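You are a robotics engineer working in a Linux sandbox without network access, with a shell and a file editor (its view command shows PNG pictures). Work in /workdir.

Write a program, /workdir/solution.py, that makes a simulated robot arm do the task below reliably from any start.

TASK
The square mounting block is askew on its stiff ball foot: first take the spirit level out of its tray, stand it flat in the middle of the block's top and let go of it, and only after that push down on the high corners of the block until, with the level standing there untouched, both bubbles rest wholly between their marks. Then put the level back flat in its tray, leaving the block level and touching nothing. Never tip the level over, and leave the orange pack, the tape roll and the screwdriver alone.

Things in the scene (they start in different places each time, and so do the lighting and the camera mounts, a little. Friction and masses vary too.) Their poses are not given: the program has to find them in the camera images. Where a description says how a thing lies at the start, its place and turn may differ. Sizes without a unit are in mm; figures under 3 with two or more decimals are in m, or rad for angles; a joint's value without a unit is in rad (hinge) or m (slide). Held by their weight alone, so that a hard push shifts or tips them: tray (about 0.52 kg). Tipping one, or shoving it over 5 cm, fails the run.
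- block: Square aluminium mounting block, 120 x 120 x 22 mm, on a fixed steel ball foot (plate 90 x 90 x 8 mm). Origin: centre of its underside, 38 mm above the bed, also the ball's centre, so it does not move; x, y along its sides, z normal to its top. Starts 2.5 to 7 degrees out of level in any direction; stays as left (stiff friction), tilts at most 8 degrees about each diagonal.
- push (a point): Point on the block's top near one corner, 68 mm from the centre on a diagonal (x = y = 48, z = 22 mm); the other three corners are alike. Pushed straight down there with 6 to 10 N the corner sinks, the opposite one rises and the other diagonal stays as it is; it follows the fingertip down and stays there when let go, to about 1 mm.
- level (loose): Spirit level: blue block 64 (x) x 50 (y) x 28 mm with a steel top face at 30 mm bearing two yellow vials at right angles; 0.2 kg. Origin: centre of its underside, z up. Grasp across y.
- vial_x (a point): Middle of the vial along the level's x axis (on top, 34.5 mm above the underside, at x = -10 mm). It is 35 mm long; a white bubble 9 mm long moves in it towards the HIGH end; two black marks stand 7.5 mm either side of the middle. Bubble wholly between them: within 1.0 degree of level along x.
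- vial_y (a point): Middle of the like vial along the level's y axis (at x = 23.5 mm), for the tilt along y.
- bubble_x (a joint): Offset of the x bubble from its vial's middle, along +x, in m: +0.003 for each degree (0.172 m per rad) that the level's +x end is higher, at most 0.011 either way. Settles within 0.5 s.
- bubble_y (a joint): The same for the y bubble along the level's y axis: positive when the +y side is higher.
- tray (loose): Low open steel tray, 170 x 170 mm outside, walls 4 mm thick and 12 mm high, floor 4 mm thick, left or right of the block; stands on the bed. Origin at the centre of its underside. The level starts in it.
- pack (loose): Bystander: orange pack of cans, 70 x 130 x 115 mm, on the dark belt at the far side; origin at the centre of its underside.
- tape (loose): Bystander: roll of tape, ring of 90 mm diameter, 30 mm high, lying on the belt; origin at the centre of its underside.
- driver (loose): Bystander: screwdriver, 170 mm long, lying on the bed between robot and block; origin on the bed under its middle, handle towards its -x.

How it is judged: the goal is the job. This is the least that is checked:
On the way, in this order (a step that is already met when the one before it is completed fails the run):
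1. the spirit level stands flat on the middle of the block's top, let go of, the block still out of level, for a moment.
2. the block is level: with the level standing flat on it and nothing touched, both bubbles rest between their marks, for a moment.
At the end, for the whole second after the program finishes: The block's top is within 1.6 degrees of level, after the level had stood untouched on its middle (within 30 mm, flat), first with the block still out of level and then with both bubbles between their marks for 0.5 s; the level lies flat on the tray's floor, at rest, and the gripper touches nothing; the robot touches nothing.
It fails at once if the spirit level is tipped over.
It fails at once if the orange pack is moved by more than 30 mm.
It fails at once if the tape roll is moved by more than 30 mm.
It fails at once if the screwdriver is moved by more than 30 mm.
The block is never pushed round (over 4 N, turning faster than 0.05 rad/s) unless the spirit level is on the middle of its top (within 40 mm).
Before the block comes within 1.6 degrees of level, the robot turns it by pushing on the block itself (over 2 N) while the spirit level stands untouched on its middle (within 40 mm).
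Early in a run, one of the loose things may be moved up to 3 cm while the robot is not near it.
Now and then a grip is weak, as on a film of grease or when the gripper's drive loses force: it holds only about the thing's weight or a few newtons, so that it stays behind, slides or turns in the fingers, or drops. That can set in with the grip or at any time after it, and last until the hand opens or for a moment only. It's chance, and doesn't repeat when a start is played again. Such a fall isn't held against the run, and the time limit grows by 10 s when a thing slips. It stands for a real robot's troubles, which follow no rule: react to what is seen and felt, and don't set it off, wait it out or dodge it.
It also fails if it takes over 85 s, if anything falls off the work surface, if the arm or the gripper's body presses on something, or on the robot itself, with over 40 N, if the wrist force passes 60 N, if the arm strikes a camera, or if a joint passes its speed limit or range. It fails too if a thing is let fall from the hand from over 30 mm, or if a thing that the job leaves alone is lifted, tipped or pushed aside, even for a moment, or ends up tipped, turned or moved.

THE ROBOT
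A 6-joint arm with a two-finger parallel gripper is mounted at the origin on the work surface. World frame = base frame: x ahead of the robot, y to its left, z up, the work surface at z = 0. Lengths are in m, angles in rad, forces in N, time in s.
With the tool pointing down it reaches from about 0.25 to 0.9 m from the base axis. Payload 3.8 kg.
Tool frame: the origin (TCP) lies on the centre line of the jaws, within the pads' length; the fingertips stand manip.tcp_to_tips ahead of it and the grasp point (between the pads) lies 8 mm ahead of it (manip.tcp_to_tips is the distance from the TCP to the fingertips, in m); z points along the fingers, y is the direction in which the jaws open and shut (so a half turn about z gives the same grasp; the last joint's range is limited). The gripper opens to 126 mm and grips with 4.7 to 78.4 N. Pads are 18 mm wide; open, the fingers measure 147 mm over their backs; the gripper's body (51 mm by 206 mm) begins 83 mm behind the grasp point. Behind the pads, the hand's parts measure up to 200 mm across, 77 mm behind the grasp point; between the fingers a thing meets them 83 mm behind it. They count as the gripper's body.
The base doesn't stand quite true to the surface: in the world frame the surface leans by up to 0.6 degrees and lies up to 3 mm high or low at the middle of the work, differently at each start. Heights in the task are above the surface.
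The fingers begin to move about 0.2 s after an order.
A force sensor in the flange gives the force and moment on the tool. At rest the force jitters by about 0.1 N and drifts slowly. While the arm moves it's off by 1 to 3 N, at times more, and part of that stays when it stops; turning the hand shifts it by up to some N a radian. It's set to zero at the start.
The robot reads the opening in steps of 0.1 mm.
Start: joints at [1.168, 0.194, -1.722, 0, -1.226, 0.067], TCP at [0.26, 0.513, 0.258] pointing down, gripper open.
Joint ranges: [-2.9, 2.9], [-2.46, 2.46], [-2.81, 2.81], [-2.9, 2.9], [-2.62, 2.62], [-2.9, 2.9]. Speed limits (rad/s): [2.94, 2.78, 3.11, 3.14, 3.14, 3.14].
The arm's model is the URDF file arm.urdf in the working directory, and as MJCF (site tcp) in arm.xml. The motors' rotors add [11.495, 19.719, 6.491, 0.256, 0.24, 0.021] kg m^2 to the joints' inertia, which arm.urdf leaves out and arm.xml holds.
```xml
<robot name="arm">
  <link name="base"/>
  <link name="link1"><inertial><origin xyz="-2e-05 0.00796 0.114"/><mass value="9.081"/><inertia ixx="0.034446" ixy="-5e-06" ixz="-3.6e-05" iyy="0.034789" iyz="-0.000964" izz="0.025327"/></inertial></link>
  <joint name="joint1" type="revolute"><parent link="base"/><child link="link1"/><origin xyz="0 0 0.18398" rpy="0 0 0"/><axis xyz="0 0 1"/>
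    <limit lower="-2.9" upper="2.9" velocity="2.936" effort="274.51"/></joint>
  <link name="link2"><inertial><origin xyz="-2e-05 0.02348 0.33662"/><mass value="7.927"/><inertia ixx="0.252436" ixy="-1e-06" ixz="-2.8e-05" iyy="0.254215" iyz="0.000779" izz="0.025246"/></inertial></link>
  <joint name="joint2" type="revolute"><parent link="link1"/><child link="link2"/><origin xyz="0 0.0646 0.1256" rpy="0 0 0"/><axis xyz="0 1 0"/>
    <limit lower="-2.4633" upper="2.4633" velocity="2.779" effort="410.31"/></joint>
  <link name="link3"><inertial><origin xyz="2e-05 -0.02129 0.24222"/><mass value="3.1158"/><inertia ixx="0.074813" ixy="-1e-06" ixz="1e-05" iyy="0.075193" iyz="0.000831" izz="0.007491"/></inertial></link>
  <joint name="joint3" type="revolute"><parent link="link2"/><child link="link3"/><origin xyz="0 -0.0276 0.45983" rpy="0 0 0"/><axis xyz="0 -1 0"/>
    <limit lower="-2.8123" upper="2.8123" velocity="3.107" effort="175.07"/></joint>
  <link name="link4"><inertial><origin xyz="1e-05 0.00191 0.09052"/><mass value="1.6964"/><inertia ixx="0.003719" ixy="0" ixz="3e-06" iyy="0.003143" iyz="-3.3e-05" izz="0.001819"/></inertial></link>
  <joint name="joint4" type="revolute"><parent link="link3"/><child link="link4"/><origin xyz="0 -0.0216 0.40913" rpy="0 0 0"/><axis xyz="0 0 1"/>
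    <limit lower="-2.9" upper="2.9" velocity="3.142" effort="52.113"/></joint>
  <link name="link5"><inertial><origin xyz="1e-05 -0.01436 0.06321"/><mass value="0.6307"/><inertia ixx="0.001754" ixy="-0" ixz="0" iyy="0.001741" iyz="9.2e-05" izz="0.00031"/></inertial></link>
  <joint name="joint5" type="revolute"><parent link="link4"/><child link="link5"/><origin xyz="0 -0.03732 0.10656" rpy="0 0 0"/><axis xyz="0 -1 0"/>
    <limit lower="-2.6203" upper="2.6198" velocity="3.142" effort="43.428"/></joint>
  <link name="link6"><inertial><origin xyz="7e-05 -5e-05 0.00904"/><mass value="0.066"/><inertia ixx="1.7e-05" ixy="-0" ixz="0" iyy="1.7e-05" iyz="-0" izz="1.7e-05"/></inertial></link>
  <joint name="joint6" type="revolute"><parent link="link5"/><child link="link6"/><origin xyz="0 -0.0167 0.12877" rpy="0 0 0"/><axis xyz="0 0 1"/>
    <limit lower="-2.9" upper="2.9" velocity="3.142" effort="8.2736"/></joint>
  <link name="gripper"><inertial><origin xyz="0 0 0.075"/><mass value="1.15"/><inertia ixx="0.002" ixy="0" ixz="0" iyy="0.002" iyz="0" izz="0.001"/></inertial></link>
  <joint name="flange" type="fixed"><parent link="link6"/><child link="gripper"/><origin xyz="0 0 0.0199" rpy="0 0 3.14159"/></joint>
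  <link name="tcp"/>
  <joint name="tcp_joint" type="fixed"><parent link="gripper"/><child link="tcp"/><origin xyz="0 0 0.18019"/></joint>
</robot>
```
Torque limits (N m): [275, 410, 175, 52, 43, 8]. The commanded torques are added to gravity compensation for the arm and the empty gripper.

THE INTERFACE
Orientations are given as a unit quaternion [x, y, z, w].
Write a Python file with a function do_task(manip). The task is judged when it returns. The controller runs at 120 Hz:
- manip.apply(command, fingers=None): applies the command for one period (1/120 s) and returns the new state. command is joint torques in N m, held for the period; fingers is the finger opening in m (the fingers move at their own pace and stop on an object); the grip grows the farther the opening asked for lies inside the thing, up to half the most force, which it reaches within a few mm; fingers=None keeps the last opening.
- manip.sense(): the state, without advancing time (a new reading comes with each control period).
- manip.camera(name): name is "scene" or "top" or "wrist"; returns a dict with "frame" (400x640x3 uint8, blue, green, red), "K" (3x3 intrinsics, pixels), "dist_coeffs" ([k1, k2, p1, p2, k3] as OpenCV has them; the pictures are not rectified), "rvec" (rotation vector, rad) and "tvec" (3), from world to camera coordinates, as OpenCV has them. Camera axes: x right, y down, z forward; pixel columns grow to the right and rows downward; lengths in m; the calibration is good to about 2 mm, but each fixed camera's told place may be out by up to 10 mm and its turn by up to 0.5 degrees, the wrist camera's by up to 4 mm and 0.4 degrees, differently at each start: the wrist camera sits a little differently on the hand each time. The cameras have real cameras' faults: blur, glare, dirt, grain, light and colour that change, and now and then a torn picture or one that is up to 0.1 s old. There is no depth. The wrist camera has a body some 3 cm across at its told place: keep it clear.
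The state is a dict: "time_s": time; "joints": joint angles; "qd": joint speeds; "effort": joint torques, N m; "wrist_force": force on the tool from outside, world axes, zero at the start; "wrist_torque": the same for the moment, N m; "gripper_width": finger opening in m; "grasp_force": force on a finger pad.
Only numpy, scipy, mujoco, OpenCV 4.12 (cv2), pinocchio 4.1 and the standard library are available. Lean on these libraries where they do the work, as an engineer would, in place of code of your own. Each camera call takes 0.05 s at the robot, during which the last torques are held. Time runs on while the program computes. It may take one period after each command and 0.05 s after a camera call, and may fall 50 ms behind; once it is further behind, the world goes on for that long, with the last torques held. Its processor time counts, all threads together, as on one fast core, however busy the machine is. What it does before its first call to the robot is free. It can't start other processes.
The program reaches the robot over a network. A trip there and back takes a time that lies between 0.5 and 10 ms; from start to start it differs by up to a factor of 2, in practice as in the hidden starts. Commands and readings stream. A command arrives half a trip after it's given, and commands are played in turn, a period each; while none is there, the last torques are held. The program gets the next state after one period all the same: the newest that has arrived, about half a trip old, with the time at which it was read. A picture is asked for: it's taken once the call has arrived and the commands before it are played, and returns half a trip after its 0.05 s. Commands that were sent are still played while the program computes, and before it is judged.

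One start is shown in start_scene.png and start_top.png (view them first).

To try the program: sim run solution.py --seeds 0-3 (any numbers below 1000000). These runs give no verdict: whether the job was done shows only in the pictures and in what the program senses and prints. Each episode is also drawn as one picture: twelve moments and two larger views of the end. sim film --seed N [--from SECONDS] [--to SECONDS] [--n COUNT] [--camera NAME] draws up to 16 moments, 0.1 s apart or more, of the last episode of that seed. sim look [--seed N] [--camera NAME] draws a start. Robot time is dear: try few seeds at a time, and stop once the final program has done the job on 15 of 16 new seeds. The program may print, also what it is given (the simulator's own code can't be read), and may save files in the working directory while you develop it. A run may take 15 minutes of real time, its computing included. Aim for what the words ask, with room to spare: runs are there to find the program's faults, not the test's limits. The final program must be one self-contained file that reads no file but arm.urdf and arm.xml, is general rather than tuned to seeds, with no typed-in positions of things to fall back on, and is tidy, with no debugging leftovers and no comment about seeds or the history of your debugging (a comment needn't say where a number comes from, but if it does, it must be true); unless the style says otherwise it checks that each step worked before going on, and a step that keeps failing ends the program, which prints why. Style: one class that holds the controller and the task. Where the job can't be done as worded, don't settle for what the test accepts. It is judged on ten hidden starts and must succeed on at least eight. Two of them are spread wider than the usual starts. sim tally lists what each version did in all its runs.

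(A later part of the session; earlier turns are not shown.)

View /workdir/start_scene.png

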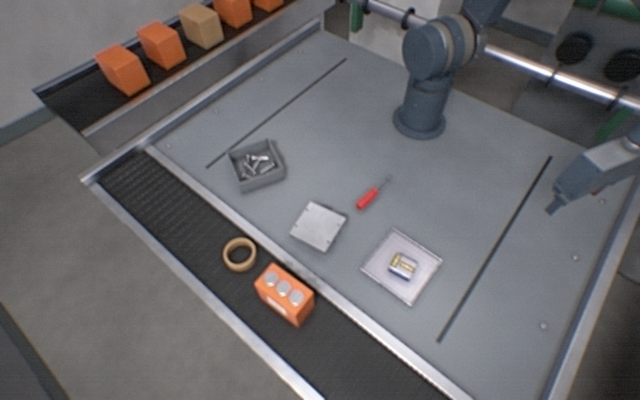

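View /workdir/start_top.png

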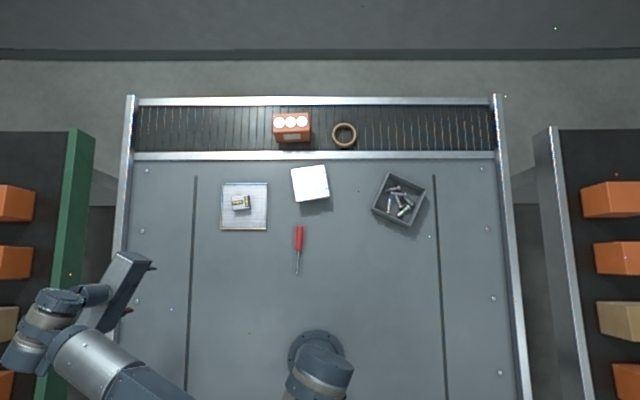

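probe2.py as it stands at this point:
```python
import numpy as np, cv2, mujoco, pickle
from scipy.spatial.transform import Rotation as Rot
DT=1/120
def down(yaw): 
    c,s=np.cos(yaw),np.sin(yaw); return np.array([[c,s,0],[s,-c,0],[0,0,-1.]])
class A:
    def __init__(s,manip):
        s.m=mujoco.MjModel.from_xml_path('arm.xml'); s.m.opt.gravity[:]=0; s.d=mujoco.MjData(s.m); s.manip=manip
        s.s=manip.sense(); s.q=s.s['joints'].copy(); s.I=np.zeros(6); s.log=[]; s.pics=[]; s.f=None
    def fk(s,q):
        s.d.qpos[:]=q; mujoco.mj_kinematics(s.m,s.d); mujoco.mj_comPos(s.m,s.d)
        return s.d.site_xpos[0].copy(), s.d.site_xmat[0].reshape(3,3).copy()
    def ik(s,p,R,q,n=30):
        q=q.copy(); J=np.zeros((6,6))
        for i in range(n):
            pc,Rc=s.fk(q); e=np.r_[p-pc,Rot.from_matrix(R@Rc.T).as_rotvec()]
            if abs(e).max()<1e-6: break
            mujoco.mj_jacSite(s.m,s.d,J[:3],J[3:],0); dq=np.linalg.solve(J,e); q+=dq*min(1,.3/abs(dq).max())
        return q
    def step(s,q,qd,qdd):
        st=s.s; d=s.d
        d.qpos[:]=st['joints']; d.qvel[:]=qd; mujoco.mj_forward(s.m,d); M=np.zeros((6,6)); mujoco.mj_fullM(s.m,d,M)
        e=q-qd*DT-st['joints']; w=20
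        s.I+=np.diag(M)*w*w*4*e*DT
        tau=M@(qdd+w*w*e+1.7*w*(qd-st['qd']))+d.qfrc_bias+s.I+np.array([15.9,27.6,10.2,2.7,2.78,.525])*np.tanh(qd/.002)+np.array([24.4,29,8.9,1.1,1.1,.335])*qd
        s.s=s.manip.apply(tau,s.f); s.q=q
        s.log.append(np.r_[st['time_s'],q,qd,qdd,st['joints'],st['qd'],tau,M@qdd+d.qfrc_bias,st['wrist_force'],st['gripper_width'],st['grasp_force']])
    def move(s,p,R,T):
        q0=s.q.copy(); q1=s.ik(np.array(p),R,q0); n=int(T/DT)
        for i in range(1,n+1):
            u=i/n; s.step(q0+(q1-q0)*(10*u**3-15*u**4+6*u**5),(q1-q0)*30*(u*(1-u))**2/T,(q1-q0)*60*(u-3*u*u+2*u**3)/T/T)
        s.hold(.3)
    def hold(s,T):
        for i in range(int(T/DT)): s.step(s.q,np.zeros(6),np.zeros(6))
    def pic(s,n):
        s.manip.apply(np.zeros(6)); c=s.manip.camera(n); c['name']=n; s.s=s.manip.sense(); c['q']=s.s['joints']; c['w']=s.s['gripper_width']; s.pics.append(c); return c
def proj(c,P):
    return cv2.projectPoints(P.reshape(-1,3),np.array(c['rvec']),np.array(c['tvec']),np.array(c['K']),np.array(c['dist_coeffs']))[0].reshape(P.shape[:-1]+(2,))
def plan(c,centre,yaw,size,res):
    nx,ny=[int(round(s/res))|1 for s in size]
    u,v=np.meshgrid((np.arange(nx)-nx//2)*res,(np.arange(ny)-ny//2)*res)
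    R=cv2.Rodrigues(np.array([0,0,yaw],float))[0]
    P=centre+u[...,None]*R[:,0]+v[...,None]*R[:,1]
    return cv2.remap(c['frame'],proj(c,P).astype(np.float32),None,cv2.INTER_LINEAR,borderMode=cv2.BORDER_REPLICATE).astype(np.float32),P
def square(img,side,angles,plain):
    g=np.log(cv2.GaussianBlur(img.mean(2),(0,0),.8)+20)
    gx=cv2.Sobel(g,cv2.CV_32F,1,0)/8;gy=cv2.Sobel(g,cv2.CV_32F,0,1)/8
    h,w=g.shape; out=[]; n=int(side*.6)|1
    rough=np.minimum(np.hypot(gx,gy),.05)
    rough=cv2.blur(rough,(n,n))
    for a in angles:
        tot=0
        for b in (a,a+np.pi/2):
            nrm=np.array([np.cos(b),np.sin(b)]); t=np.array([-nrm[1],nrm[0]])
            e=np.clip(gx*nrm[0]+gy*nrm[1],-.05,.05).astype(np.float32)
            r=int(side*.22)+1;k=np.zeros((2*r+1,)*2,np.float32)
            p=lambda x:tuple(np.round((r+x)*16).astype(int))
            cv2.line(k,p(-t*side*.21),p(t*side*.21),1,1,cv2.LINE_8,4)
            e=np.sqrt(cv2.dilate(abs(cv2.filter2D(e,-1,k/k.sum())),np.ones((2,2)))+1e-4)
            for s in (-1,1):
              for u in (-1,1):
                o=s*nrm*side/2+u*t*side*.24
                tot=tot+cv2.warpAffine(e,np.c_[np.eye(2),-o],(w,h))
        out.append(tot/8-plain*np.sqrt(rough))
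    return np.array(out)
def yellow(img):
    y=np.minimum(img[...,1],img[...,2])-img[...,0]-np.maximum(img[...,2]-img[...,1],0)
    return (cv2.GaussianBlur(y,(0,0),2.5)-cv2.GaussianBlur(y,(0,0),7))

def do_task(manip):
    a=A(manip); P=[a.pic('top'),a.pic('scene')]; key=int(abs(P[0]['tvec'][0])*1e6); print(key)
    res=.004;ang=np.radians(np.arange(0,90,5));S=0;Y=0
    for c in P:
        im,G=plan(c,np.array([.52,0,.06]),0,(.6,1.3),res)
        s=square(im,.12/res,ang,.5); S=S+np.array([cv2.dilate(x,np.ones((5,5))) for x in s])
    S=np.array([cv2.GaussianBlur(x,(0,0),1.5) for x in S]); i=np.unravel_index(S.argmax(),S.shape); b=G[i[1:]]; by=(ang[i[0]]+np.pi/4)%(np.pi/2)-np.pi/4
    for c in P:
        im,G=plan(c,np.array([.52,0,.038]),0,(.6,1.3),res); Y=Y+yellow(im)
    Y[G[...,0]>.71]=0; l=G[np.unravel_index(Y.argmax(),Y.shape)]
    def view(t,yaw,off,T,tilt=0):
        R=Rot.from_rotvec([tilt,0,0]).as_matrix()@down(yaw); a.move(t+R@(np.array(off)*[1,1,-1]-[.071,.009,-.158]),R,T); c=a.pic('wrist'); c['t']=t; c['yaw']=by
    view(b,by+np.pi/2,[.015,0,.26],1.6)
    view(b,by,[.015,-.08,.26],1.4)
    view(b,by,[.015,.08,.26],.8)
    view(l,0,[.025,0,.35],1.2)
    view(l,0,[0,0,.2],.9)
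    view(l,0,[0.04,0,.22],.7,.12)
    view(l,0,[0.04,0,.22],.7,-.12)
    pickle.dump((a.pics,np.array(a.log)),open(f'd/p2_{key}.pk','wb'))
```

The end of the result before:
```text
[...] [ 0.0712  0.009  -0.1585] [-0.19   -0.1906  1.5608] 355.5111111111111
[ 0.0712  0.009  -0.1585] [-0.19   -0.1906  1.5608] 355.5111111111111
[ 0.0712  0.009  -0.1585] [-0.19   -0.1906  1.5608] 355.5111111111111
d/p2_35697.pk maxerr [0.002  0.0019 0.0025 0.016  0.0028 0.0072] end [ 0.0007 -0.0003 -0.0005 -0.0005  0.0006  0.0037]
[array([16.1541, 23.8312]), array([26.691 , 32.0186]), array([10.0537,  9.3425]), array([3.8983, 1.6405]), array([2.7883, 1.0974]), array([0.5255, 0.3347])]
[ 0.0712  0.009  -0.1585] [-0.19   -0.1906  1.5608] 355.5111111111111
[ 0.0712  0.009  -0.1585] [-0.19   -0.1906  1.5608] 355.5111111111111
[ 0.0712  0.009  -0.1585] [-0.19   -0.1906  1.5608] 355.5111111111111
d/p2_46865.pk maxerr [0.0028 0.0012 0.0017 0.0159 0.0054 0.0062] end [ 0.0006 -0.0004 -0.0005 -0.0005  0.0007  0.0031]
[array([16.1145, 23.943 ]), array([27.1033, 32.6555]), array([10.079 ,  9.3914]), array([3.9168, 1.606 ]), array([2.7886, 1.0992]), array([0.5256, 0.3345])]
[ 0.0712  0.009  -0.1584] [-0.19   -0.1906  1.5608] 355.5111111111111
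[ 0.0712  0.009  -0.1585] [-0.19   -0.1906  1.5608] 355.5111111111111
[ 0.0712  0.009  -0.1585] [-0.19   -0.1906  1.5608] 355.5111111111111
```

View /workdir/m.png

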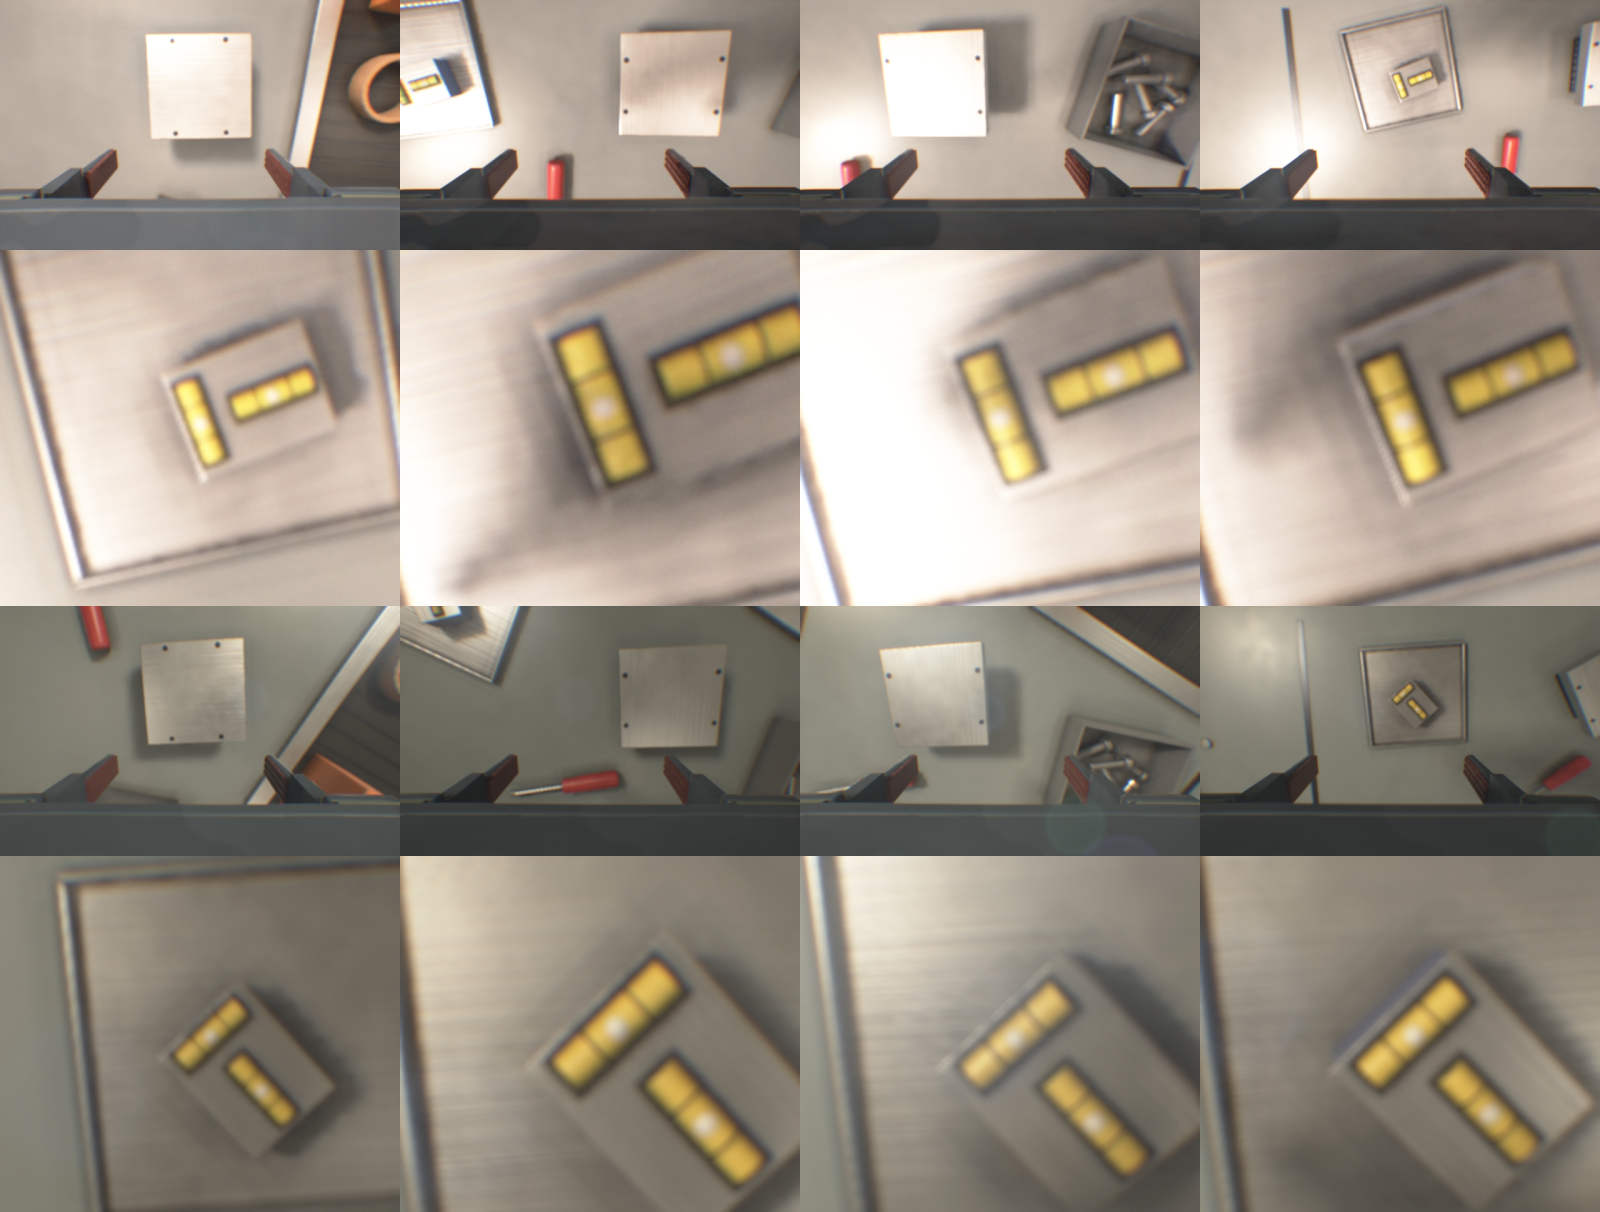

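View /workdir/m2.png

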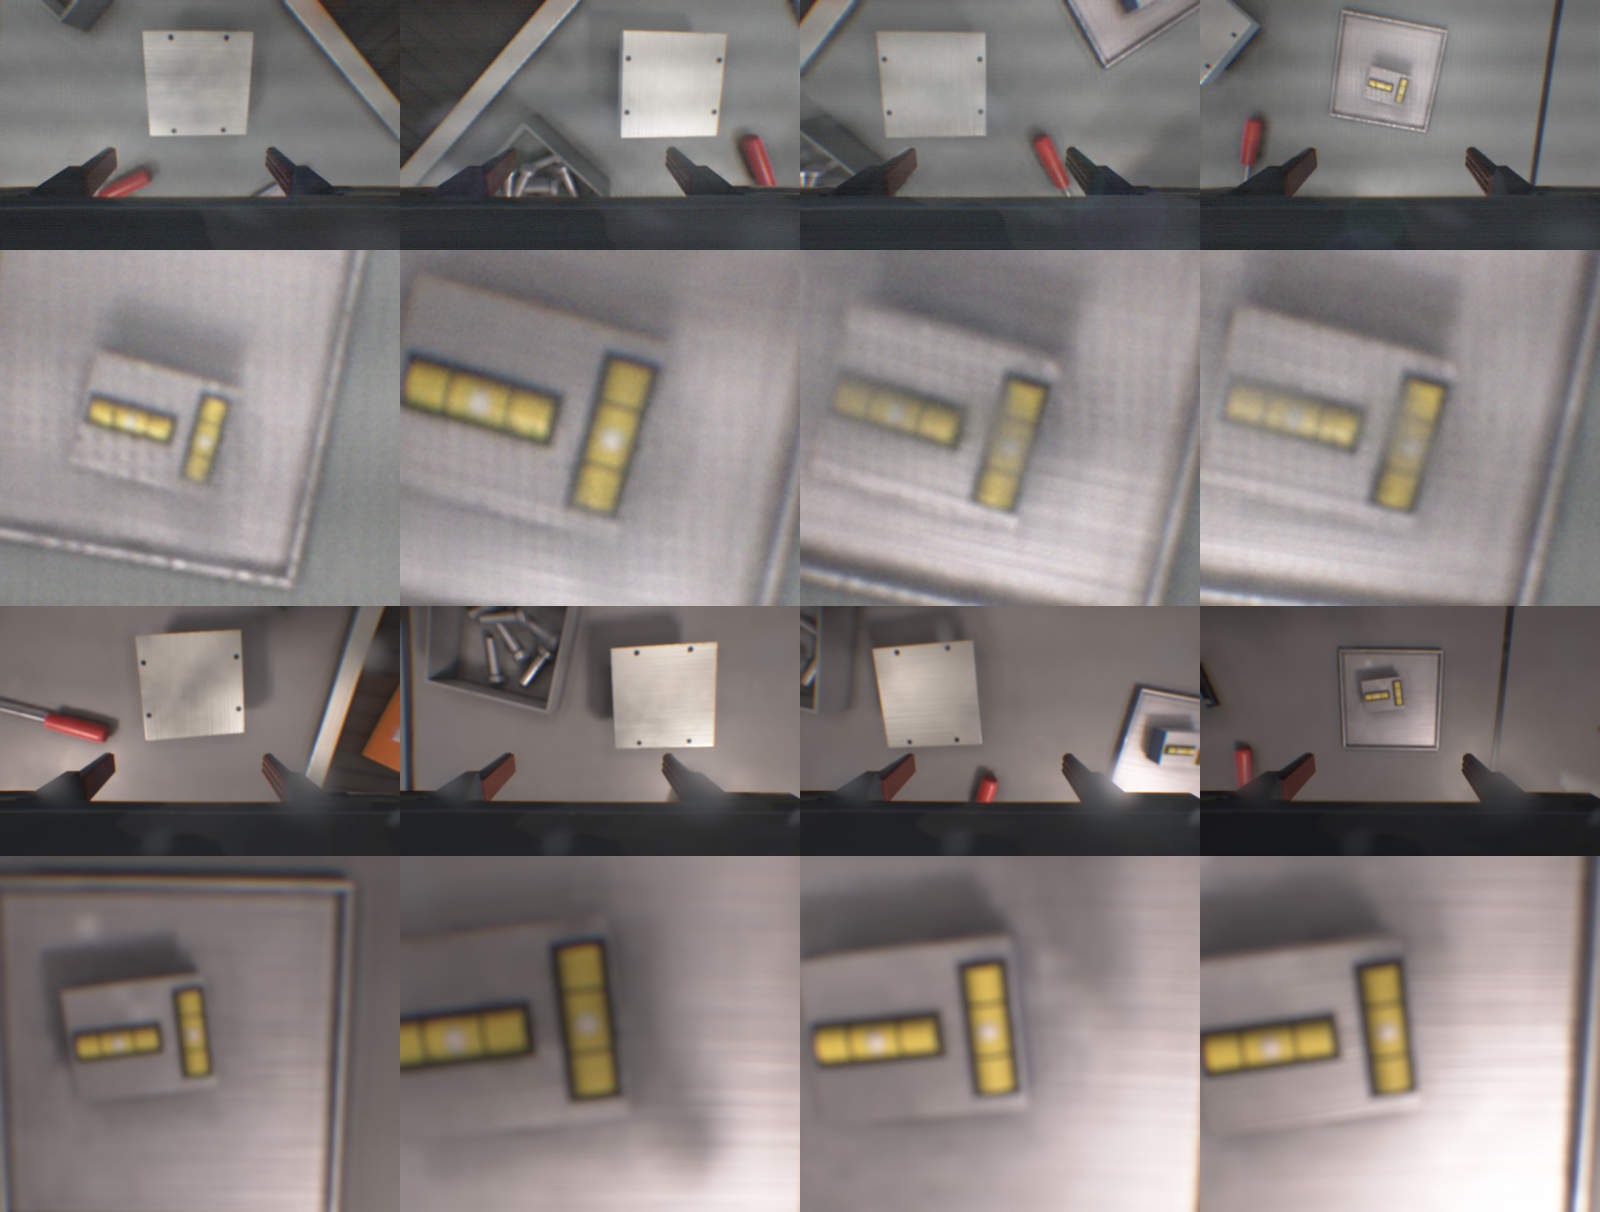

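```bash
cd /workdir; cat > vis.py <<'E'
import cv2
import mujoco
import numpy as np
from scipy.optimize import least_squares
from scipy.spatial.transform import Rotation
from scipy.special import expit

UP = np.array([0.0, 0.0, 1.0])

# The things, in m. A pose is a pair (origin, rotation matrix).
BALL_Z, BLOCK_SIDE, BLOCK_THICK, PUSH_XY = 0.038, 0.120, 0.022, 0.048
TRAY_SIDE, TRAY_WALL, TRAY_FLOOR = 0.170, 0.012, 0.004
LEVEL_WIDTH, VIAL_Z = 0.050, 0.0345
VIALS = ((np.array([-0.010, 0.0]), 0), (np.array([0.0235, 0.0]), 1))  # middle, axis
VIAL_SIZE, VIAL_FRAME, MARK = np.array([0.035, 0.0095]), 0.002, 0.0075
BUBBLE_PER_RAD, BUBBLE_STOP = 0.172, 0.011


def rot(vector):
    return Rotation.from_rotvec(vector).as_matrix()


def heading(R):
    return np.arctan2(R[1, 0], R[0, 0])


def nearest(angle, target, period):
    """The angle equivalent to `angle`, modulo `period`, that lies nearest to `target`."""
    return target + (angle - target + period / 2) % period - period / 2


def camera_pose(shot, fix):
    """Place and axes of a picture's camera, corrected by `fix` (shift and turn in its own frame)."""
    R = rot(np.ravel(shot["rvec"])).T
    return R @ (fix[:3] - np.ravel(shot["tvec"])), R @ rot(fix[3:])


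def project(shot, points):
    """Pixels at which world points appear."""
    place, R = camera_pose(shot, shot["fix"])
    local = (points - place) @ R
    xy = local[..., :2] / local[..., 2:]
    k1, k2, _, _, k3 = np.ravel(shot["dist_coeffs"])
    r2 = (xy * xy).sum(-1, keepdims=True)
    K = np.asarray(shot["K"])
    return xy * (1 + r2 * (k1 + r2 * (k2 + r2 * k3))) * np.diag(K)[:2] + K[:2, 2]


def sample(shot, points):
    """Colours of a 2-D array of world points."""
    pixels = project(shot, points).astype(np.float32)
    return cv2.remap(shot["image"], pixels, None, cv2.INTER_LINEAR, borderMode=cv2.BORDER_REPLICATE)


def grid(size, step):
    """Points of a centred rectangle in the xy plane; x runs along the columns."""
    x, y = (np.arange(-round(s / step / 2), round(s / step / 2) + 1) * step for s in size)
    x, y = np.meshgrid(x, y)
    return np.dstack([x, y, 0 * x])


def yellowness(colours):
    blue, green, red = np.moveaxis(colours, -1, 0)
    return green - blue - 0.5 * np.maximum(red - green, 0)


def square_scores(image, side, angles, plain):
    """Evidence for a square outline at each angle and pixel; `plain` penalises a patterned inside."""
    grey = np.log(cv2.GaussianBlur(image.mean(2), (0, 0), 0.8) + 20)
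    gx, gy = (cv2.Sobel(grey, cv2.CV_32F, 1 - i, i) / 8 for i in (0, 1))
    rough = np.sqrt(cv2.blur(np.minimum(np.hypot(gx, gy), 0.05), (int(0.6 * side) | 1,) * 2).clip(0))
    radius, scores = int(0.22 * side) + 1, []
    for angle in angles:
        total = -8 * plain * rough
        for normal, along in (rot(angle * UP)[:2, :2].T[::i] for i in (1, -1)):
            line = np.zeros((2 * radius + 1,) * 2, np.float32)
            ends = [tuple(np.round(16 * (radius + s * side * along)).astype(int)) for s in (-0.21, 0.21)]
            cv2.line(line, *ends, 1, shift=4)
            edge = np.clip(gx * float(normal[0]) + gy * float(normal[1]), -0.05, 0.05)
            edge = np.sqrt(cv2.dilate(abs(cv2.filter2D(edge, -1, line / line.sum())), np.ones((2, 2))) + 1e-4)
            for out in (-0.5, 0.5):
                for half in (-0.24, 0.24):
                    shift = np.c_[np.eye(2), side * (out * normal + half * along)]
                    total = total + cv2.warpAffine(edge, shift, grey.shape[::-1])
        scores.append(total / 8)
    return np.array(scores)


def find_square(shots, centre, reach, side, step, plain=0.0, slack=1):
    """Centre, yaw and score of the best horizontal square within `reach` of `centre`.

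    The pictures may disagree by `slack` grid steps."""
    points = centre + grid(2 * np.array(reach) + 1.5 * side, step)
    angles = np.radians(np.arange(0, 90, 3))
    scores = sum(np.array([cv2.dilate(s, np.ones((slack, slack)))
                           for s in square_scores(sample(shot, points), side / step, angles, plain)])
                 for shot in shots) / len(shots)
    scores = np.array([cv2.GaussianBlur(s, (0, 0), 0.3 * slack) for s in scores])
    scores[:, (abs(points - centre)[..., :2] > reach).any(-1)] = -1
    best = np.unravel_index(scores.argmax(), scores.shape)
    return points[best[1:]], angles[best[0]], scores[best]


def edge_rays(shot, top, R, reach):
    """Camera rays through the block's top edges, sought within `reach` of where they are expected.

    Returns the rays and the outward direction of each one's edge in the block's frame."""
    across = np.linspace(-reach, reach, 41)
    along = np.linspace(-0.054, 0.054, 18 * 5)
    pixels, outwards = [], []
    for out in np.array([[1, 0, 0], [0, 1, 0], [-1, 0, 0], [0, -1, 0]]):
        normal, tangent = R @ out, R @ np.cross(UP, out)
        middle = top + normal * BLOCK_SIDE / 2
        if (camera_pose(shot, shot["fix"])[0] - middle) @ normal > 0.01:
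            continue  # the side face shows here and would blur the edge
        points = middle + along[:, None, None] * tangent + across[:, None] * normal
        profiles = sample(shot, points).reshape(18, 5, -1, 3).mean(1)
        slopes = np.linalg.norm(np.gradient(profiles, across * 1000, axis=1), axis=2)
        slopes = cv2.GaussianBlur(slopes, (0, 0), sigmaX=0.0005 / (across[1] - across[0]), sigmaY=0.1)
        for slope, place in zip(slopes, along[2::5]):
            i = slope.argmax()
            if 0 < i < len(slope) - 1 and slope[i] > 2:
                peak = i + 0.5 * (slope[i - 1] - slope[i + 1]) / (slope[i - 1] - 2 * slope[i] + slope[i + 1])
                offset = np.interp(peak, np.arange(len(across)), across)
                pixels.append(project(shot, middle + place * tangent + offset * normal))
                outwards.append(out)
    if not pixels:
        return np.zeros((0, 3)), np.zeros((0, 3))
    rays = cv2.undistortPoints(np.array(pixels)[:, None], np.asarray(shot["K"]), np.asarray(shot["dist_coeffs"]))
    return np.c_[rays[:, 0], np.ones(len(rays))], np.array(outwards)


def fit_block(shots, top, yaw):
    """Fits the block's pose and the wrist camera's mounting error to the edges in several pictures.

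    Returns the pose of the top's middle, the camera correction and the share of edge points that fit."""
    # Unknowns: ball centre, tilt about x and y, yaw, camera correction, glare's growth of each outline.
    start = np.r_[top[:2], BALL_Z, 0, 0, yaw, np.zeros(6 + len(shots))]
    spread = np.r_[1, 1, 0.002, 0.1, 0.1, 1, [0.002] * 3, [0.004] * 3, [0.0002] * len(shots)]

    def pose(x):
        R = rot([x[3], x[4], 0]) @ rot(x[5] * UP)
        return x[:3] + R[:, 2] * BLOCK_THICK, R

    def misses(x):
        top, R = pose(x)
        errors = []
        for shot, (rays, outwards), growth in zip(shots, edges, x[12:]):
            place, axes = camera_pose(shot, x[6:12])
            place, rays = (place - top) @ R, rays @ axes.T @ R
            hits = place - rays * (place[2] / rays[:, 2:])
            errors.append((hits * outwards).sum(1) - BLOCK_SIDE / 2 - growth)
        return np.concatenate(errors)

    x = start
    for reach, noise in ((0.009, 0.002), (0.005, 0.0008), (0.0025, 0.0004)):
        edges = [edge_rays(dict(shot, fix=x[6:12]), *pose(x), reach) for shot in shots]
        x = least_squares(lambda x: np.r_[np.arctan(misses(x) / noise), (x - start) / spread], x,
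                          x_scale=np.minimum(spread, 0.01), max_nfev=15).x
    return pose(x), x[6:12], (abs(misses(x)) < 0.0006).sum() / (72 * len(shots))


def vial_pattern(points, blur):
    """How much of the vials' yellow and of their dark frames and marks shows at points of the level."""
    yellow = dark = 0
    for middle, axis in VIALS:
        offset = abs(points[..., :2] - middle)[..., [axis, 1 - axis]]
        glass = expit((VIAL_SIZE / 2 - offset) / blur).prod(-1)
        frame = expit((VIAL_SIZE / 2 + VIAL_FRAME - offset) / blur).prod(-1)
        marks = np.exp(-0.5 * ((offset[..., 0] - MARK) / (1.6 * blur)) ** 2)
        yellow, dark = yellow + glass, dark + frame - glass + 0.3 * glass * marks
    return yellow, dark


def find_level(shot, origin, R, reach):
    """Rough pose of the level within `reach` of `origin`, standing on the xy plane of R."""
    step = 0.0015
    points = origin + (grid([2 * reach + 0.075] * 2, step) + VIAL_Z * UP) @ R.T
    yellow = yellowness(sample(shot, points))
    patch, best = grid((0.072, 0.072), step), (-np.inf,)
    for yaw in np.radians(np.arange(0, 360, 8)):
        template = vial_pattern(patch @ rot(yaw * UP), 0.001)[0].astype(np.float32)
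        scores = cv2.matchTemplate(yellow, template - cv2.GaussianBlur(template, (0, 0), 4), cv2.TM_CCORR)
        _, score, _, (column, row) = cv2.minMaxLoc(scores)
        if score > best[0]:
            best = score, points[row + len(patch) // 2, column + len(patch) // 2], yaw
    return best[1] - VIAL_Z * R[:, 2], R @ rot(best[2] * UP)


def fit_level(shot, pose, freedom):
    """Refines the level's pose on its vials; returns it and the quality of the match (at most 1).

    `freedom` is the expected error along and about each of the level's axes."""
    patch = grid((0.064, 0.048), 0.0008)
    used = sum(vial_pattern(patch, 0.002)) > 0.08
    patch = patch[used]
    vials = pose[0] + VIAL_Z * pose[1][:, 2]

    def moved(x):
        return vials + pose[1] @ (x * freedom)[:3], pose[1] @ rot((x * freedom)[3:])

    def misses(x):
        centre, R = moved(x)
        colours = sample(shot, (centre + patch @ R.T)[None])[0].astype(float)
        channels = np.c_[yellowness(colours), colours[:, 1:].mean(1)]
        channels -= shading @ (shading.T @ channels)
        channels /= np.linalg.norm(channels, axis=0) + 1e-6
        return channels - basis @ (basis.T @ channels)

    def slopes(x):
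        steps = np.diag([0.0002] * 3 + [0.008] * 3) / freedom
        return np.array([(cost(x + h) - cost(x - h)) / (2 * h.sum()) for h in steps]).T

    def cost(x):
        return np.r_[60 * misses(x).ravel(), x]

    x = np.zeros(6)
    shading = np.linalg.qr(np.c_[np.ones(len(patch)), patch[:, :2]])[0]
    for blur in (0.0012, 0.0005):
        basis = np.linalg.qr(np.column_stack([shading, *vial_pattern(patch, blur)]))[0]
        x = least_squares(cost, x, slopes, max_nfev=10, ftol=1e-4).x
    centre, R = moved(x)
    return (centre - VIAL_Z * R[:, 2], R), 1 - (misses(x)[:, 0] ** 2).sum()
E
cat > t.py <<'E'
from vis import *
import pickle,glob,time
np.set_printoptions(precision=4,suppress=True,linewidth=160)
rows=[]
for f in sorted(glob.glob('d/p2_*')):
    P,L=pickle.load(open(f,'rb'))
    for c in P: c['image']=c['frame'].astype(np.float32); c['fix']=np.zeros(6)
    t0=time.process_time()
    top,yaw,sc=find_square(P[2:5],P[2]['t'],(.03,.03),.12,.003,.5,3); print(f,top,yaw,sc,time.process_time()-t0)
    for S in (P[2:5],P[2:4],[P[2],P[4]],P[2:3],P[3:4]):
        t0=time.process_time()
        (p,R),fix,q=fit_block(S,top,yaw); print(p,np.degrees(R[:2,2]),fix*1000,round(q,2),round(time.process_time()-t0,2))
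        if len(S)==3: F=fix
    for c in P[2:]: c['fix']=F
    print('tray',find_square(P[5:6],np.r_[P[5]['t'][:2],.012],(.08,.08),.168,.003))
    row=[]
    for c in P[5:]:
        t0=time.process_time()
        po=find_level(c,np.r_[c['t'][:2],.004],np.eye(3),.05)
        po,q=fit_level(c,po,np.array([.01,.01,.01,.1,.1,.2])); print(po[0],np.degrees(heading(po[1])).round(2),np.degrees(po[1][:2,2]),round(q,2),round(time.process_time()-t0,2))
        row.append(sample(c,po[0]+(grid((.08,.06),.0002)+VIAL_Z*UP)@po[1].T))
    rows.append(np.hstack(row))
cv2.imwrite('m.png',np.vstack(rows))
E
python3 t.py
```

View /workdir/m.png

```text
d/p2_18682.pk [ 0.576 -0.067  0.06 ] 0.10471975511965978 0.18573833 0.13763076799999996
[ 0.5759 -0.0665  0.0606] [-0.6994  5.3887] [-1.0936 -2.159   0.1712  1.8208  1.237   8.2808] 0.83 0.09
[ 0.5759 -0.067   0.0598] [-1.43    5.6411] [-0.2756 -1.751  -0.5504  1.1427  0.498  -0.212 ] 0.9 0.07
[ 0.5758 -0.0661  0.0605] [-0.1627  5.2887] [-0.649  -2.0083  0.1526  3.9069  0.3653  0.5491] 0.81 0.06
[ 0.577  -0.0692  0.0605] [0.6064 3.6988] [ 0.0022 -0.1395  0.5648  0.1504  0.0263  0.0062] 0.88 0.04
[ 0.5738 -0.0675  0.0595] [-1.1358  5.7877] [-0.0002  0.0903 -0.3651 -0.043  -0.0335 -0.0085] 0.92 0.03
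tray (array([0.569, 0.259, 0.012]), np.float64(0.20943951023931956), np.float32(0.22286813))
[0.5479 0.2458 0.0092] 111.07 [1.1209 1.6675] 0.89 0.17
[0.5451 0.2466 0.0088] 111.06 [ 5.6674 -1.0236] 0.87 0.17
[0.5475 0.2422 0.0085] 111.9 [2.4442 6.7152] 0.87 0.18
[0.5492 0.2495 0.0101] 110.84 [ 0.2293 -4.1924] 0.88 0.15
d/p2_30432.pk [ 0.565 -0.042  0.06 ] 0.5759586531581288 0.15750338 0.20798127999999982
[ 0.5619 -0.0425  0.0578] [-3.7949  2.2125] [-1.5539 -0.9496 -2.4074  3.8955  2.3813 -4.6389] 0.83 0.09
[ 0.5616 -0.0426  0.0574] [-3.7783  2.192 ] [-1.6018 -0.995  -2.875   3.7764  0.5549 -0.3088] 0.95 0.06
[ 0.5623 -0.0412  0.0575] [-4.4911  3.991 ] [ 0.1381 -1.6525 -2.8499  2.8984 -1.4432 -0.0157] 0.79 0.06
[ 0.5639 -0.0439  0.0574] [-4.8828  3.5715] [-0.0016  0.5875 -2.3669 -0.0588 -0.1289 -0.0319] 0.93 0.04
[ 0.5599 -0.0454  0.0578] [-3.5423  1.5534] [-0.0009  0.5082 -2.0514 -0.2868  0.6182  0.1527] 0.97 0.03
tray (array([0.532, 0.26 , 0.012]), np.float64(0.05235987755982989), np.float32(0.216837))
[0.5281 0.2634 0.0082] 43.71 [0.8145 2.4159] 0.9 0.15
[0.5281 0.2636 0.0064] 43.61 [-0.7042  3.0338] 0.89 0.16
[0.5221 0.2662 0.0047] 44.67 [ 9.9234 -2.1254] 0.89 0.15
[0.5284 0.2668 0.0079] 43.6 [ 0.5319 -1.4044] 0.89 0.18
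d/p2_35697.pk [0.569 0.099 0.06 ] 0.7853981633974483 0.17328636 0.201402372
[0.5686 0.0954 0.0613] [-1.0598 -5.3729] [-0.5081 -0.8521  1.2128  0.2135 -1.0861  2.2464] 0.9 0.07
[0.5681 0.0952 0.0608] [-1.2587 -5.4575] [-1.0843 -0.2537  0.8599  0.7225  0.7755  0.073 ] 0.88 0.04
[0.5689 0.0954 0.0606] [-1.0908 -5.5504] [-0.6679 -0.7602  0.5325  1.464   0.4281  0.3545] 0.99 0.05
[0.5686 0.0943 0.0606] [-0.8084 -5.369 ] [ 0.0014 -0.1785  0.7127 -0.0712  0.096   0.0236] 0.99 0.03
[0.5671 0.0945 0.0608] [-1.685  -5.7358] [ 0.0003 -0.2202  0.8876  0.1496 -0.1519 -0.0376] 0.75 0.02
tray (array([ 0.497, -0.178,  0.012]), np.float64(1.361356816555577), np.float32(0.20720485))
[ 0.4807 -0.1753  0.0065] -105.02 [-7.13    0.2182] 0.88 0.13
[ 0.4787 -0.1755  0.0059] -105.52 [-3.2364 -0.0696] 0.89 0.14
[ 0.4762 -0.175   0.0067] -105.44 [ 1.7759 -1.4779] 0.77 0.17
[ 0.4778 -0.176   0.0067] -105.36 [-0.8641  1.2984] 0.77 0.2
d/p2_46865.pk [0.527 0.103 0.06 ] 0.20943951023931956 0.16914828 0.20692750900000068
[0.5272 0.103  0.0588] [2.0638 4.2106] [ 0.5174 -0.426  -1.2361  1.144   0.9923 -1.1054] 0.86 0.09
[0.5272 0.1031 0.0586] [2.9169 4.9796] [ 0.4513 -0.2945 -1.4347  1.3634  0.5567  0.08  ] 0.94 0.07
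[0.5273 0.1033 0.0583] [1.5957 4.547 ] [ 0.6005 -0.6237 -1.8084  0.8686  1.5732  0.4267] 0.85 0.05
[0.5266 0.1021 0.0586] [2.1629 5.316 ] [-0.0002  0.3122 -1.2621  0.0701  0.0326  0.0084] 0.97 0.04
[0.5262 0.1036 0.0587] [3.5075 5.1809] [-0.0015  0.2763 -1.1161  0.0031  0.2204  0.0546] 0.85 0.04
tray (array([ 0.507, -0.251,  0.012]), np.float64(0.0), np.float32(0.21930738))
[ 0.5173 -0.2449  0.0078] -82.82 [-6.6236 -3.1198] 0.9 0.14
[ 0.5168 -0.2458  0.0059] -82.91 [-5.8351 -0.6187] 0.87 0.17
[ 0.5134 -0.2451  0.0058] -83.14 [ 0.4667 -2.7478] 0.9 0.17
[ 0.5147 -0.2447  0.005 ] -82.99 [-1.55   -2.0153] 0.89 0.14
[ WARN:0@3.796] global loadsave.cpp:1063 imwrite_ Unsupported depth image for selected encoder is fallbacked to CV_8U.
```

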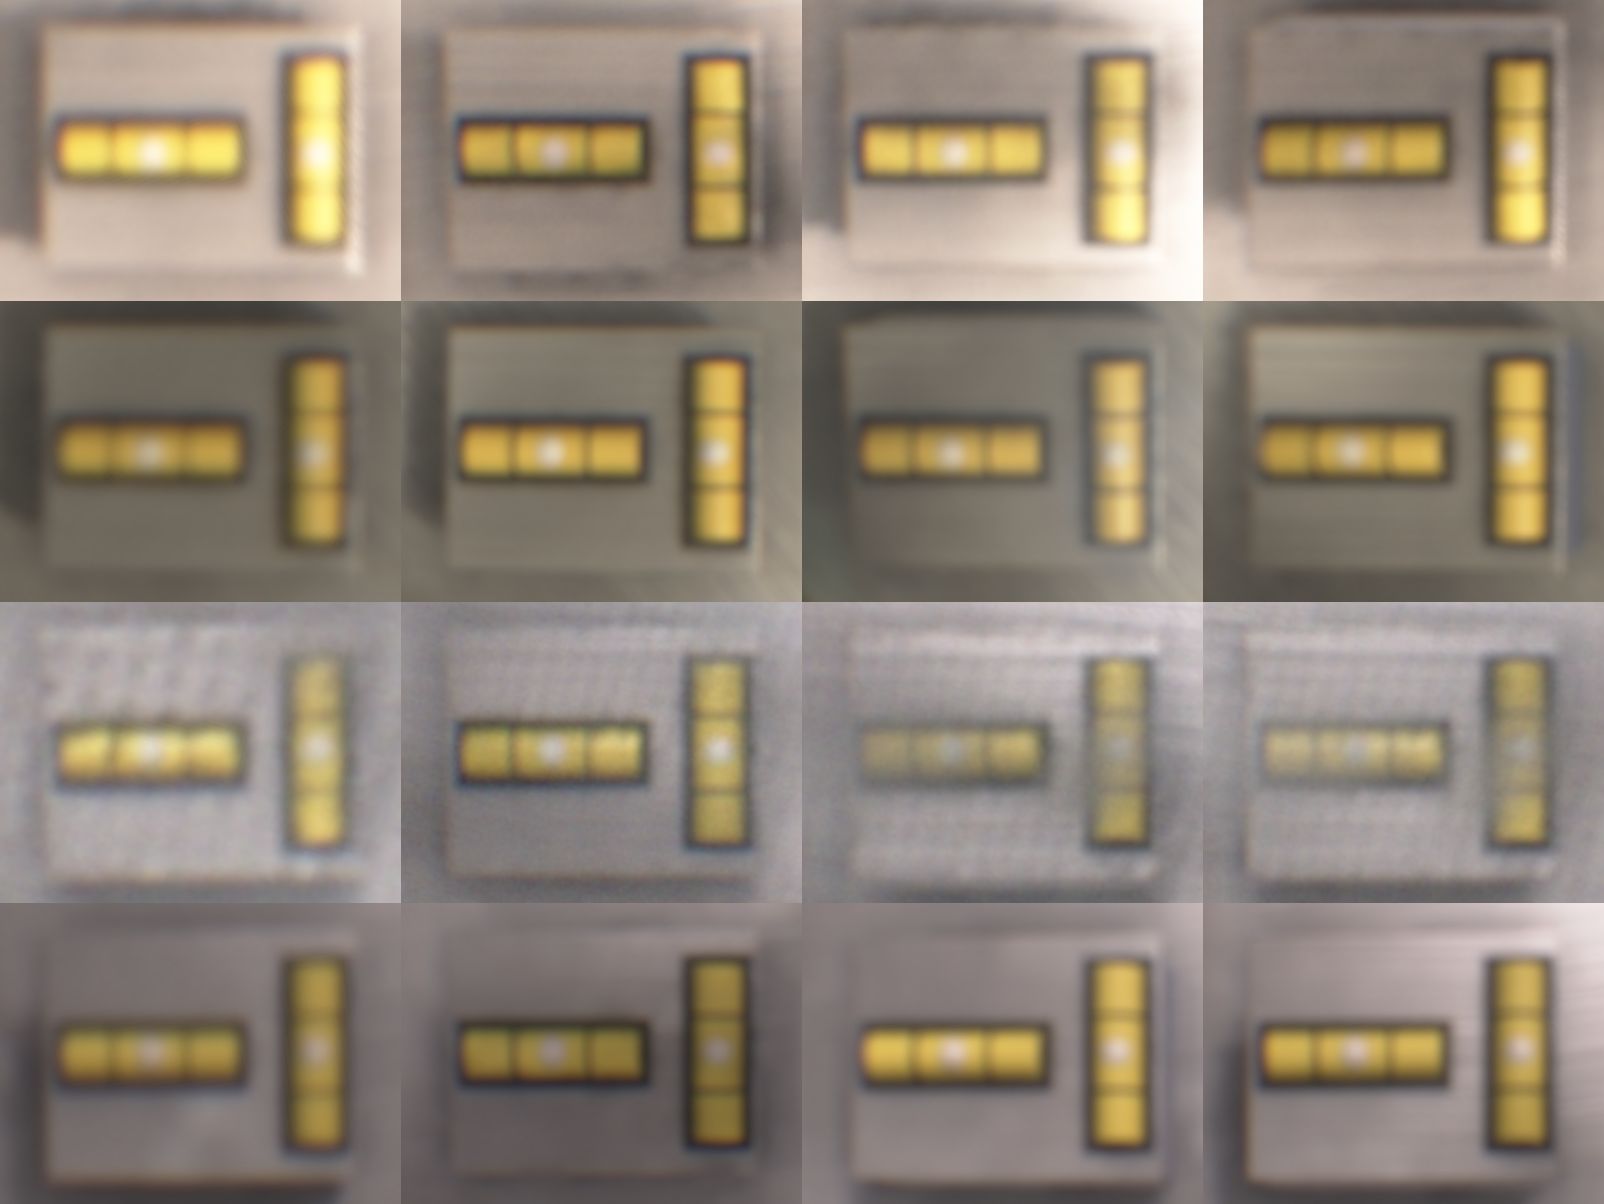

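```bash
cd /workdir; cat > t2.py <<'E'
import pickle,glob,cv2,numpy as np
for f in sorted(glob.glob('d/p0_*'))[:8]:
    P,L=pickle.load(open(f,'rb'))
    o=[]
    for a,b in ((0,2),(1,3)):
        g=[P[i]['frame'].mean(2).astype(np.float32) for i in (a,b)]
        o.append((np.round(cv2.phaseCorrelate(*[cv2.GaussianBlur(x,(0,0),1) for x in g])[0],2),abs(np.array(P[a]['tvec'])-P[b]['tvec']).max()))
    print(o)
# gripper's place in the wrist pictures
for f in sorted(glob.glob('d/p2_*')):
    P,L=pickle.load(open(f,'rb'))
    g=[cv2.GaussianBlur(c['frame'][...,2].astype(np.float32)-c['frame'][...,1],(0,0),1) for c in P[2:]]
    o=[]
    for x in g:
        r=cv2.matchTemplate(x[232:322,122:208],g[0][240:314,130:200],cv2.TM_CCOEFF_NORMED); o.append(cv2.minMaxLoc(r)[3])
    print(o,P[2]['dist_coeffs'],np.diag(P[2]['K']))
E
python3 t2.py
python3 - <<'E'
s=open('/workdir/probe2.py').read()
i=s.index("    view(b,by+np.pi/2"); j=s.index("    pickle.dump")
s=s[:i]+'''    def rep(n):
        for k in range(n): a.hold(.1); c=a.pic('wrist'); c['t']=b
    view(b,by,[.015,0,.26],1.6); rep(3)
    for o in ([.015,-.03,.26],[.015,0,.26],[.015,.03,.26],[.015,0,.26],[.04,0,.26],[.015,0,.26],[.015,0,.32],[.015,0,.26]): view(b,by,o,.5)
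    for t in (.12,0,-.12,0): view(b,by,[.015,0,.26],.6,t)
    for y in (np.pi/2,0,-np.pi/2,0): view(b,by+y,[.015,0,.26],1.3)
'''+s[j:].replace('p2_','p3_')
open('/workdir/probe3.py','w').write(s)
E
sim run probe3.py --seeds 2
cat > t3.py <<'E'
from vis import *
import pickle,glob,time
np.set_printoptions(precision=2,suppress=True,linewidth=160)
for f in sorted(glob.glob('d/p3_*')):
    P,L=pickle.load(open(f,'rb'))
    for c in P: c['image']=c['frame'].astype(np.float32); c['fix']=np.zeros(6)
    top,yaw,sc=find_square(P[2:5],P[2]['t'],(.03,.03),.12,.003,.5,3)
    for c in P[2:]:
        (p,R),fix,q=fit_block([c],top,yaw); print(p*1000,np.degrees(R[:2,2]),np.degrees(heading(R)).round(2),fix*1000,round(q,2))
    (p,R),fix,q=fit_block(P[2:],top,yaw); print('all',p*1000,np.degrees(R[:2,2]),fix*1000,round(q,2))
E
python3 t3.py
```

```text
[(array([-0.,  0.]), np.float64(0.0)), (array([ 0.01, -0.  ]), np.float64(0.0))]
[(array([0.  , 0.01]), np.float64(0.0)), (array([0.  , 0.01]), np.float64(0.0))]
[(array([ 0.01, -0.01]), np.float64(0.0)), (array([0., 0.]), np.float64(0.0))]
[(array([-0.02,  0.05]), np.float64(0.0)), (array([0.01, 0.01]), np.float64(0.0))]
[(array([-0., -0.]), np.float64(0.0)), (array([-0.  ,  0.01]), np.float64(0.0))]
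[(array([-0.01,  0.01]), np.float64(0.0)), (array([-0.,  0.]), np.float64(0.0))]
[(array([-0.01, -0.  ]), np.float64(0.0)), (array([0., 0.]), np.float64(0.0))]
[(array([ 0.  , -0.02]), np.float64(0.0)), (array([0., 0.]), np.float64(0.0))]
[(8, 8), (8, 9), (8, 9), (8, 9), (8, 9), (7, 9), (8, 9)] [-0.05839  0.055    0.       0.       0.     ] [355.51111111 355.3          1.        ]
[(8, 8), (9, 6), (10, 6), (10, 6), (10, 6), (10, 7), (10, 6)] [-0.05839  0.055    0.       0.       0.     ] [355.51111111 355.3          1.        ]
[(8, 8), (6, 11), (3, 12), (7, 10), (5, 12), (6, 11), (6, 12)] [-0.05839  0.055    0.       0.       0.     ] [355.51111111 355.3          1.        ]
[(8, 8), (4, 8), (4, 8), (4, 8), (3, 8), (3, 8), (3, 8)] [-0.05839  0.055    0.       0.       0.     ] [355.51111111 355.3          1.        ]
seed 2: ran (21.5 s, 0.28 s of it while the program computed)
  peaks (forces smoothed over 0.04 s; joint_speed as a share of its limit): {'wrist_N': 1.89, 'joint_speed': 0.78}
  printed:
    30432
seed 2 drawn, picture: /workdir/pics/film_22_2.png
1 run
[559.73 -43.8   57.5 ] [-4.55  4.71] 33.12 [-0.    0.57 -2.29 -0.28 -0.13 -0.03] 0.94
[559.76 -43.87  57.49] [-4.24  4.67] 33.11 [-0.    0.57 -2.31 -0.28 -0.12 -0.03] 0.93
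[559.68 -43.74  57.58] [-4.88  4.78] 33.09 [-0.    0.55 -2.2  -0.28 -0.14 -0.03] 0.94
[559.76 -43.88  57.49] [-4.26  4.59] 33.13 [-0.    0.57 -2.31 -0.28 -0.12 -0.03] 0.93
[559.93 -44.49  57.36] [-3.67  3.94] 33.05 [ 0.    0.61 -2.47 -0.3   0.2   0.05] 0.92
[559.68 -43.82  57.48] [-4.82  4.77] 33.09 [-0.    0.57 -2.3  -0.29 -0.12 -0.03] 0.96
[559.86 -43.69  57.72] [-4.02  4.2 ] 33.19 [-0.    0.52 -2.1  -0.26 -0.36 -0.09] 0.92
[559.69 -43.75  57.55] [-5.   4.7] 33.07 [ 0.    0.55 -2.22 -0.29 -0.14 -0.03] 0.97
[559.56 -43.91  57.44] [-4.91  4.78] 33.15 [-0.    0.58 -2.33 -0.53 -0.13 -0.03] 0.99
[559.69 -43.86  57.48] [-4.84  4.63] 33.11 [ 0.    0.57 -2.3  -0.3  -0.13 -0.03] 0.96
[559.78 -43.94  57.62] [-4.48  5.32] 33.07 [-0.    0.53 -2.16 -0.26 -0.14 -0.03] 0.96
[559.71 -43.81  57.49] [-4.69  4.82] 33.12 [-0.    0.56 -2.28 -0.29 -0.13 -0.03] 0.93
[559.74 -43.38  57.63] [-4.67  4.03] 33.07 [-0.23  0.41 -2.19 -0.14 -0.36 -0.05] 0.93
[559.64 -43.76  57.58] [-5.16  4.87] 33.08 [-0.01  0.54 -2.18 -0.29 -0.14 -0.03] 0.96
[559.86 -44.74  57.27] [-3.6   4.41] 33.09 [ 0.27  0.77 -2.49 -0.46  0.19  0.01] 0.96
[559.67 -43.86  57.54] [-4.92  4.63] 33.07 [ 0.    0.56 -2.24 -0.29 -0.13 -0.03] 0.92
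[564.01 -43.9   57.42] [-4.59  3.64] 33.06 [-0.01  0.6  -2.39 -0.06 -0.12 -0.03] 0.93
[559.71 -43.77  57.48] [-4.84  4.82] 33.1 [-0.01  0.56 -2.3  -0.29 -0.13 -0.03] 0.93
[559.38 -39.65  57.7 ] [-4.96  3.65] 33.09 [-0.01  0.53 -2.11 -0.27  0.14  0.04] 0.93
[559.64 -43.82  57.55] [-5.02  4.71] 33.08 [ 0.01  0.55 -2.22 -0.29 -0.14 -0.04] 0.93
all [561.82 -41.62  59.41] [-4.64  4.32] [ 0.12 -1.12 -4.96  2.23 -3.59 -2.13] 0.94
```

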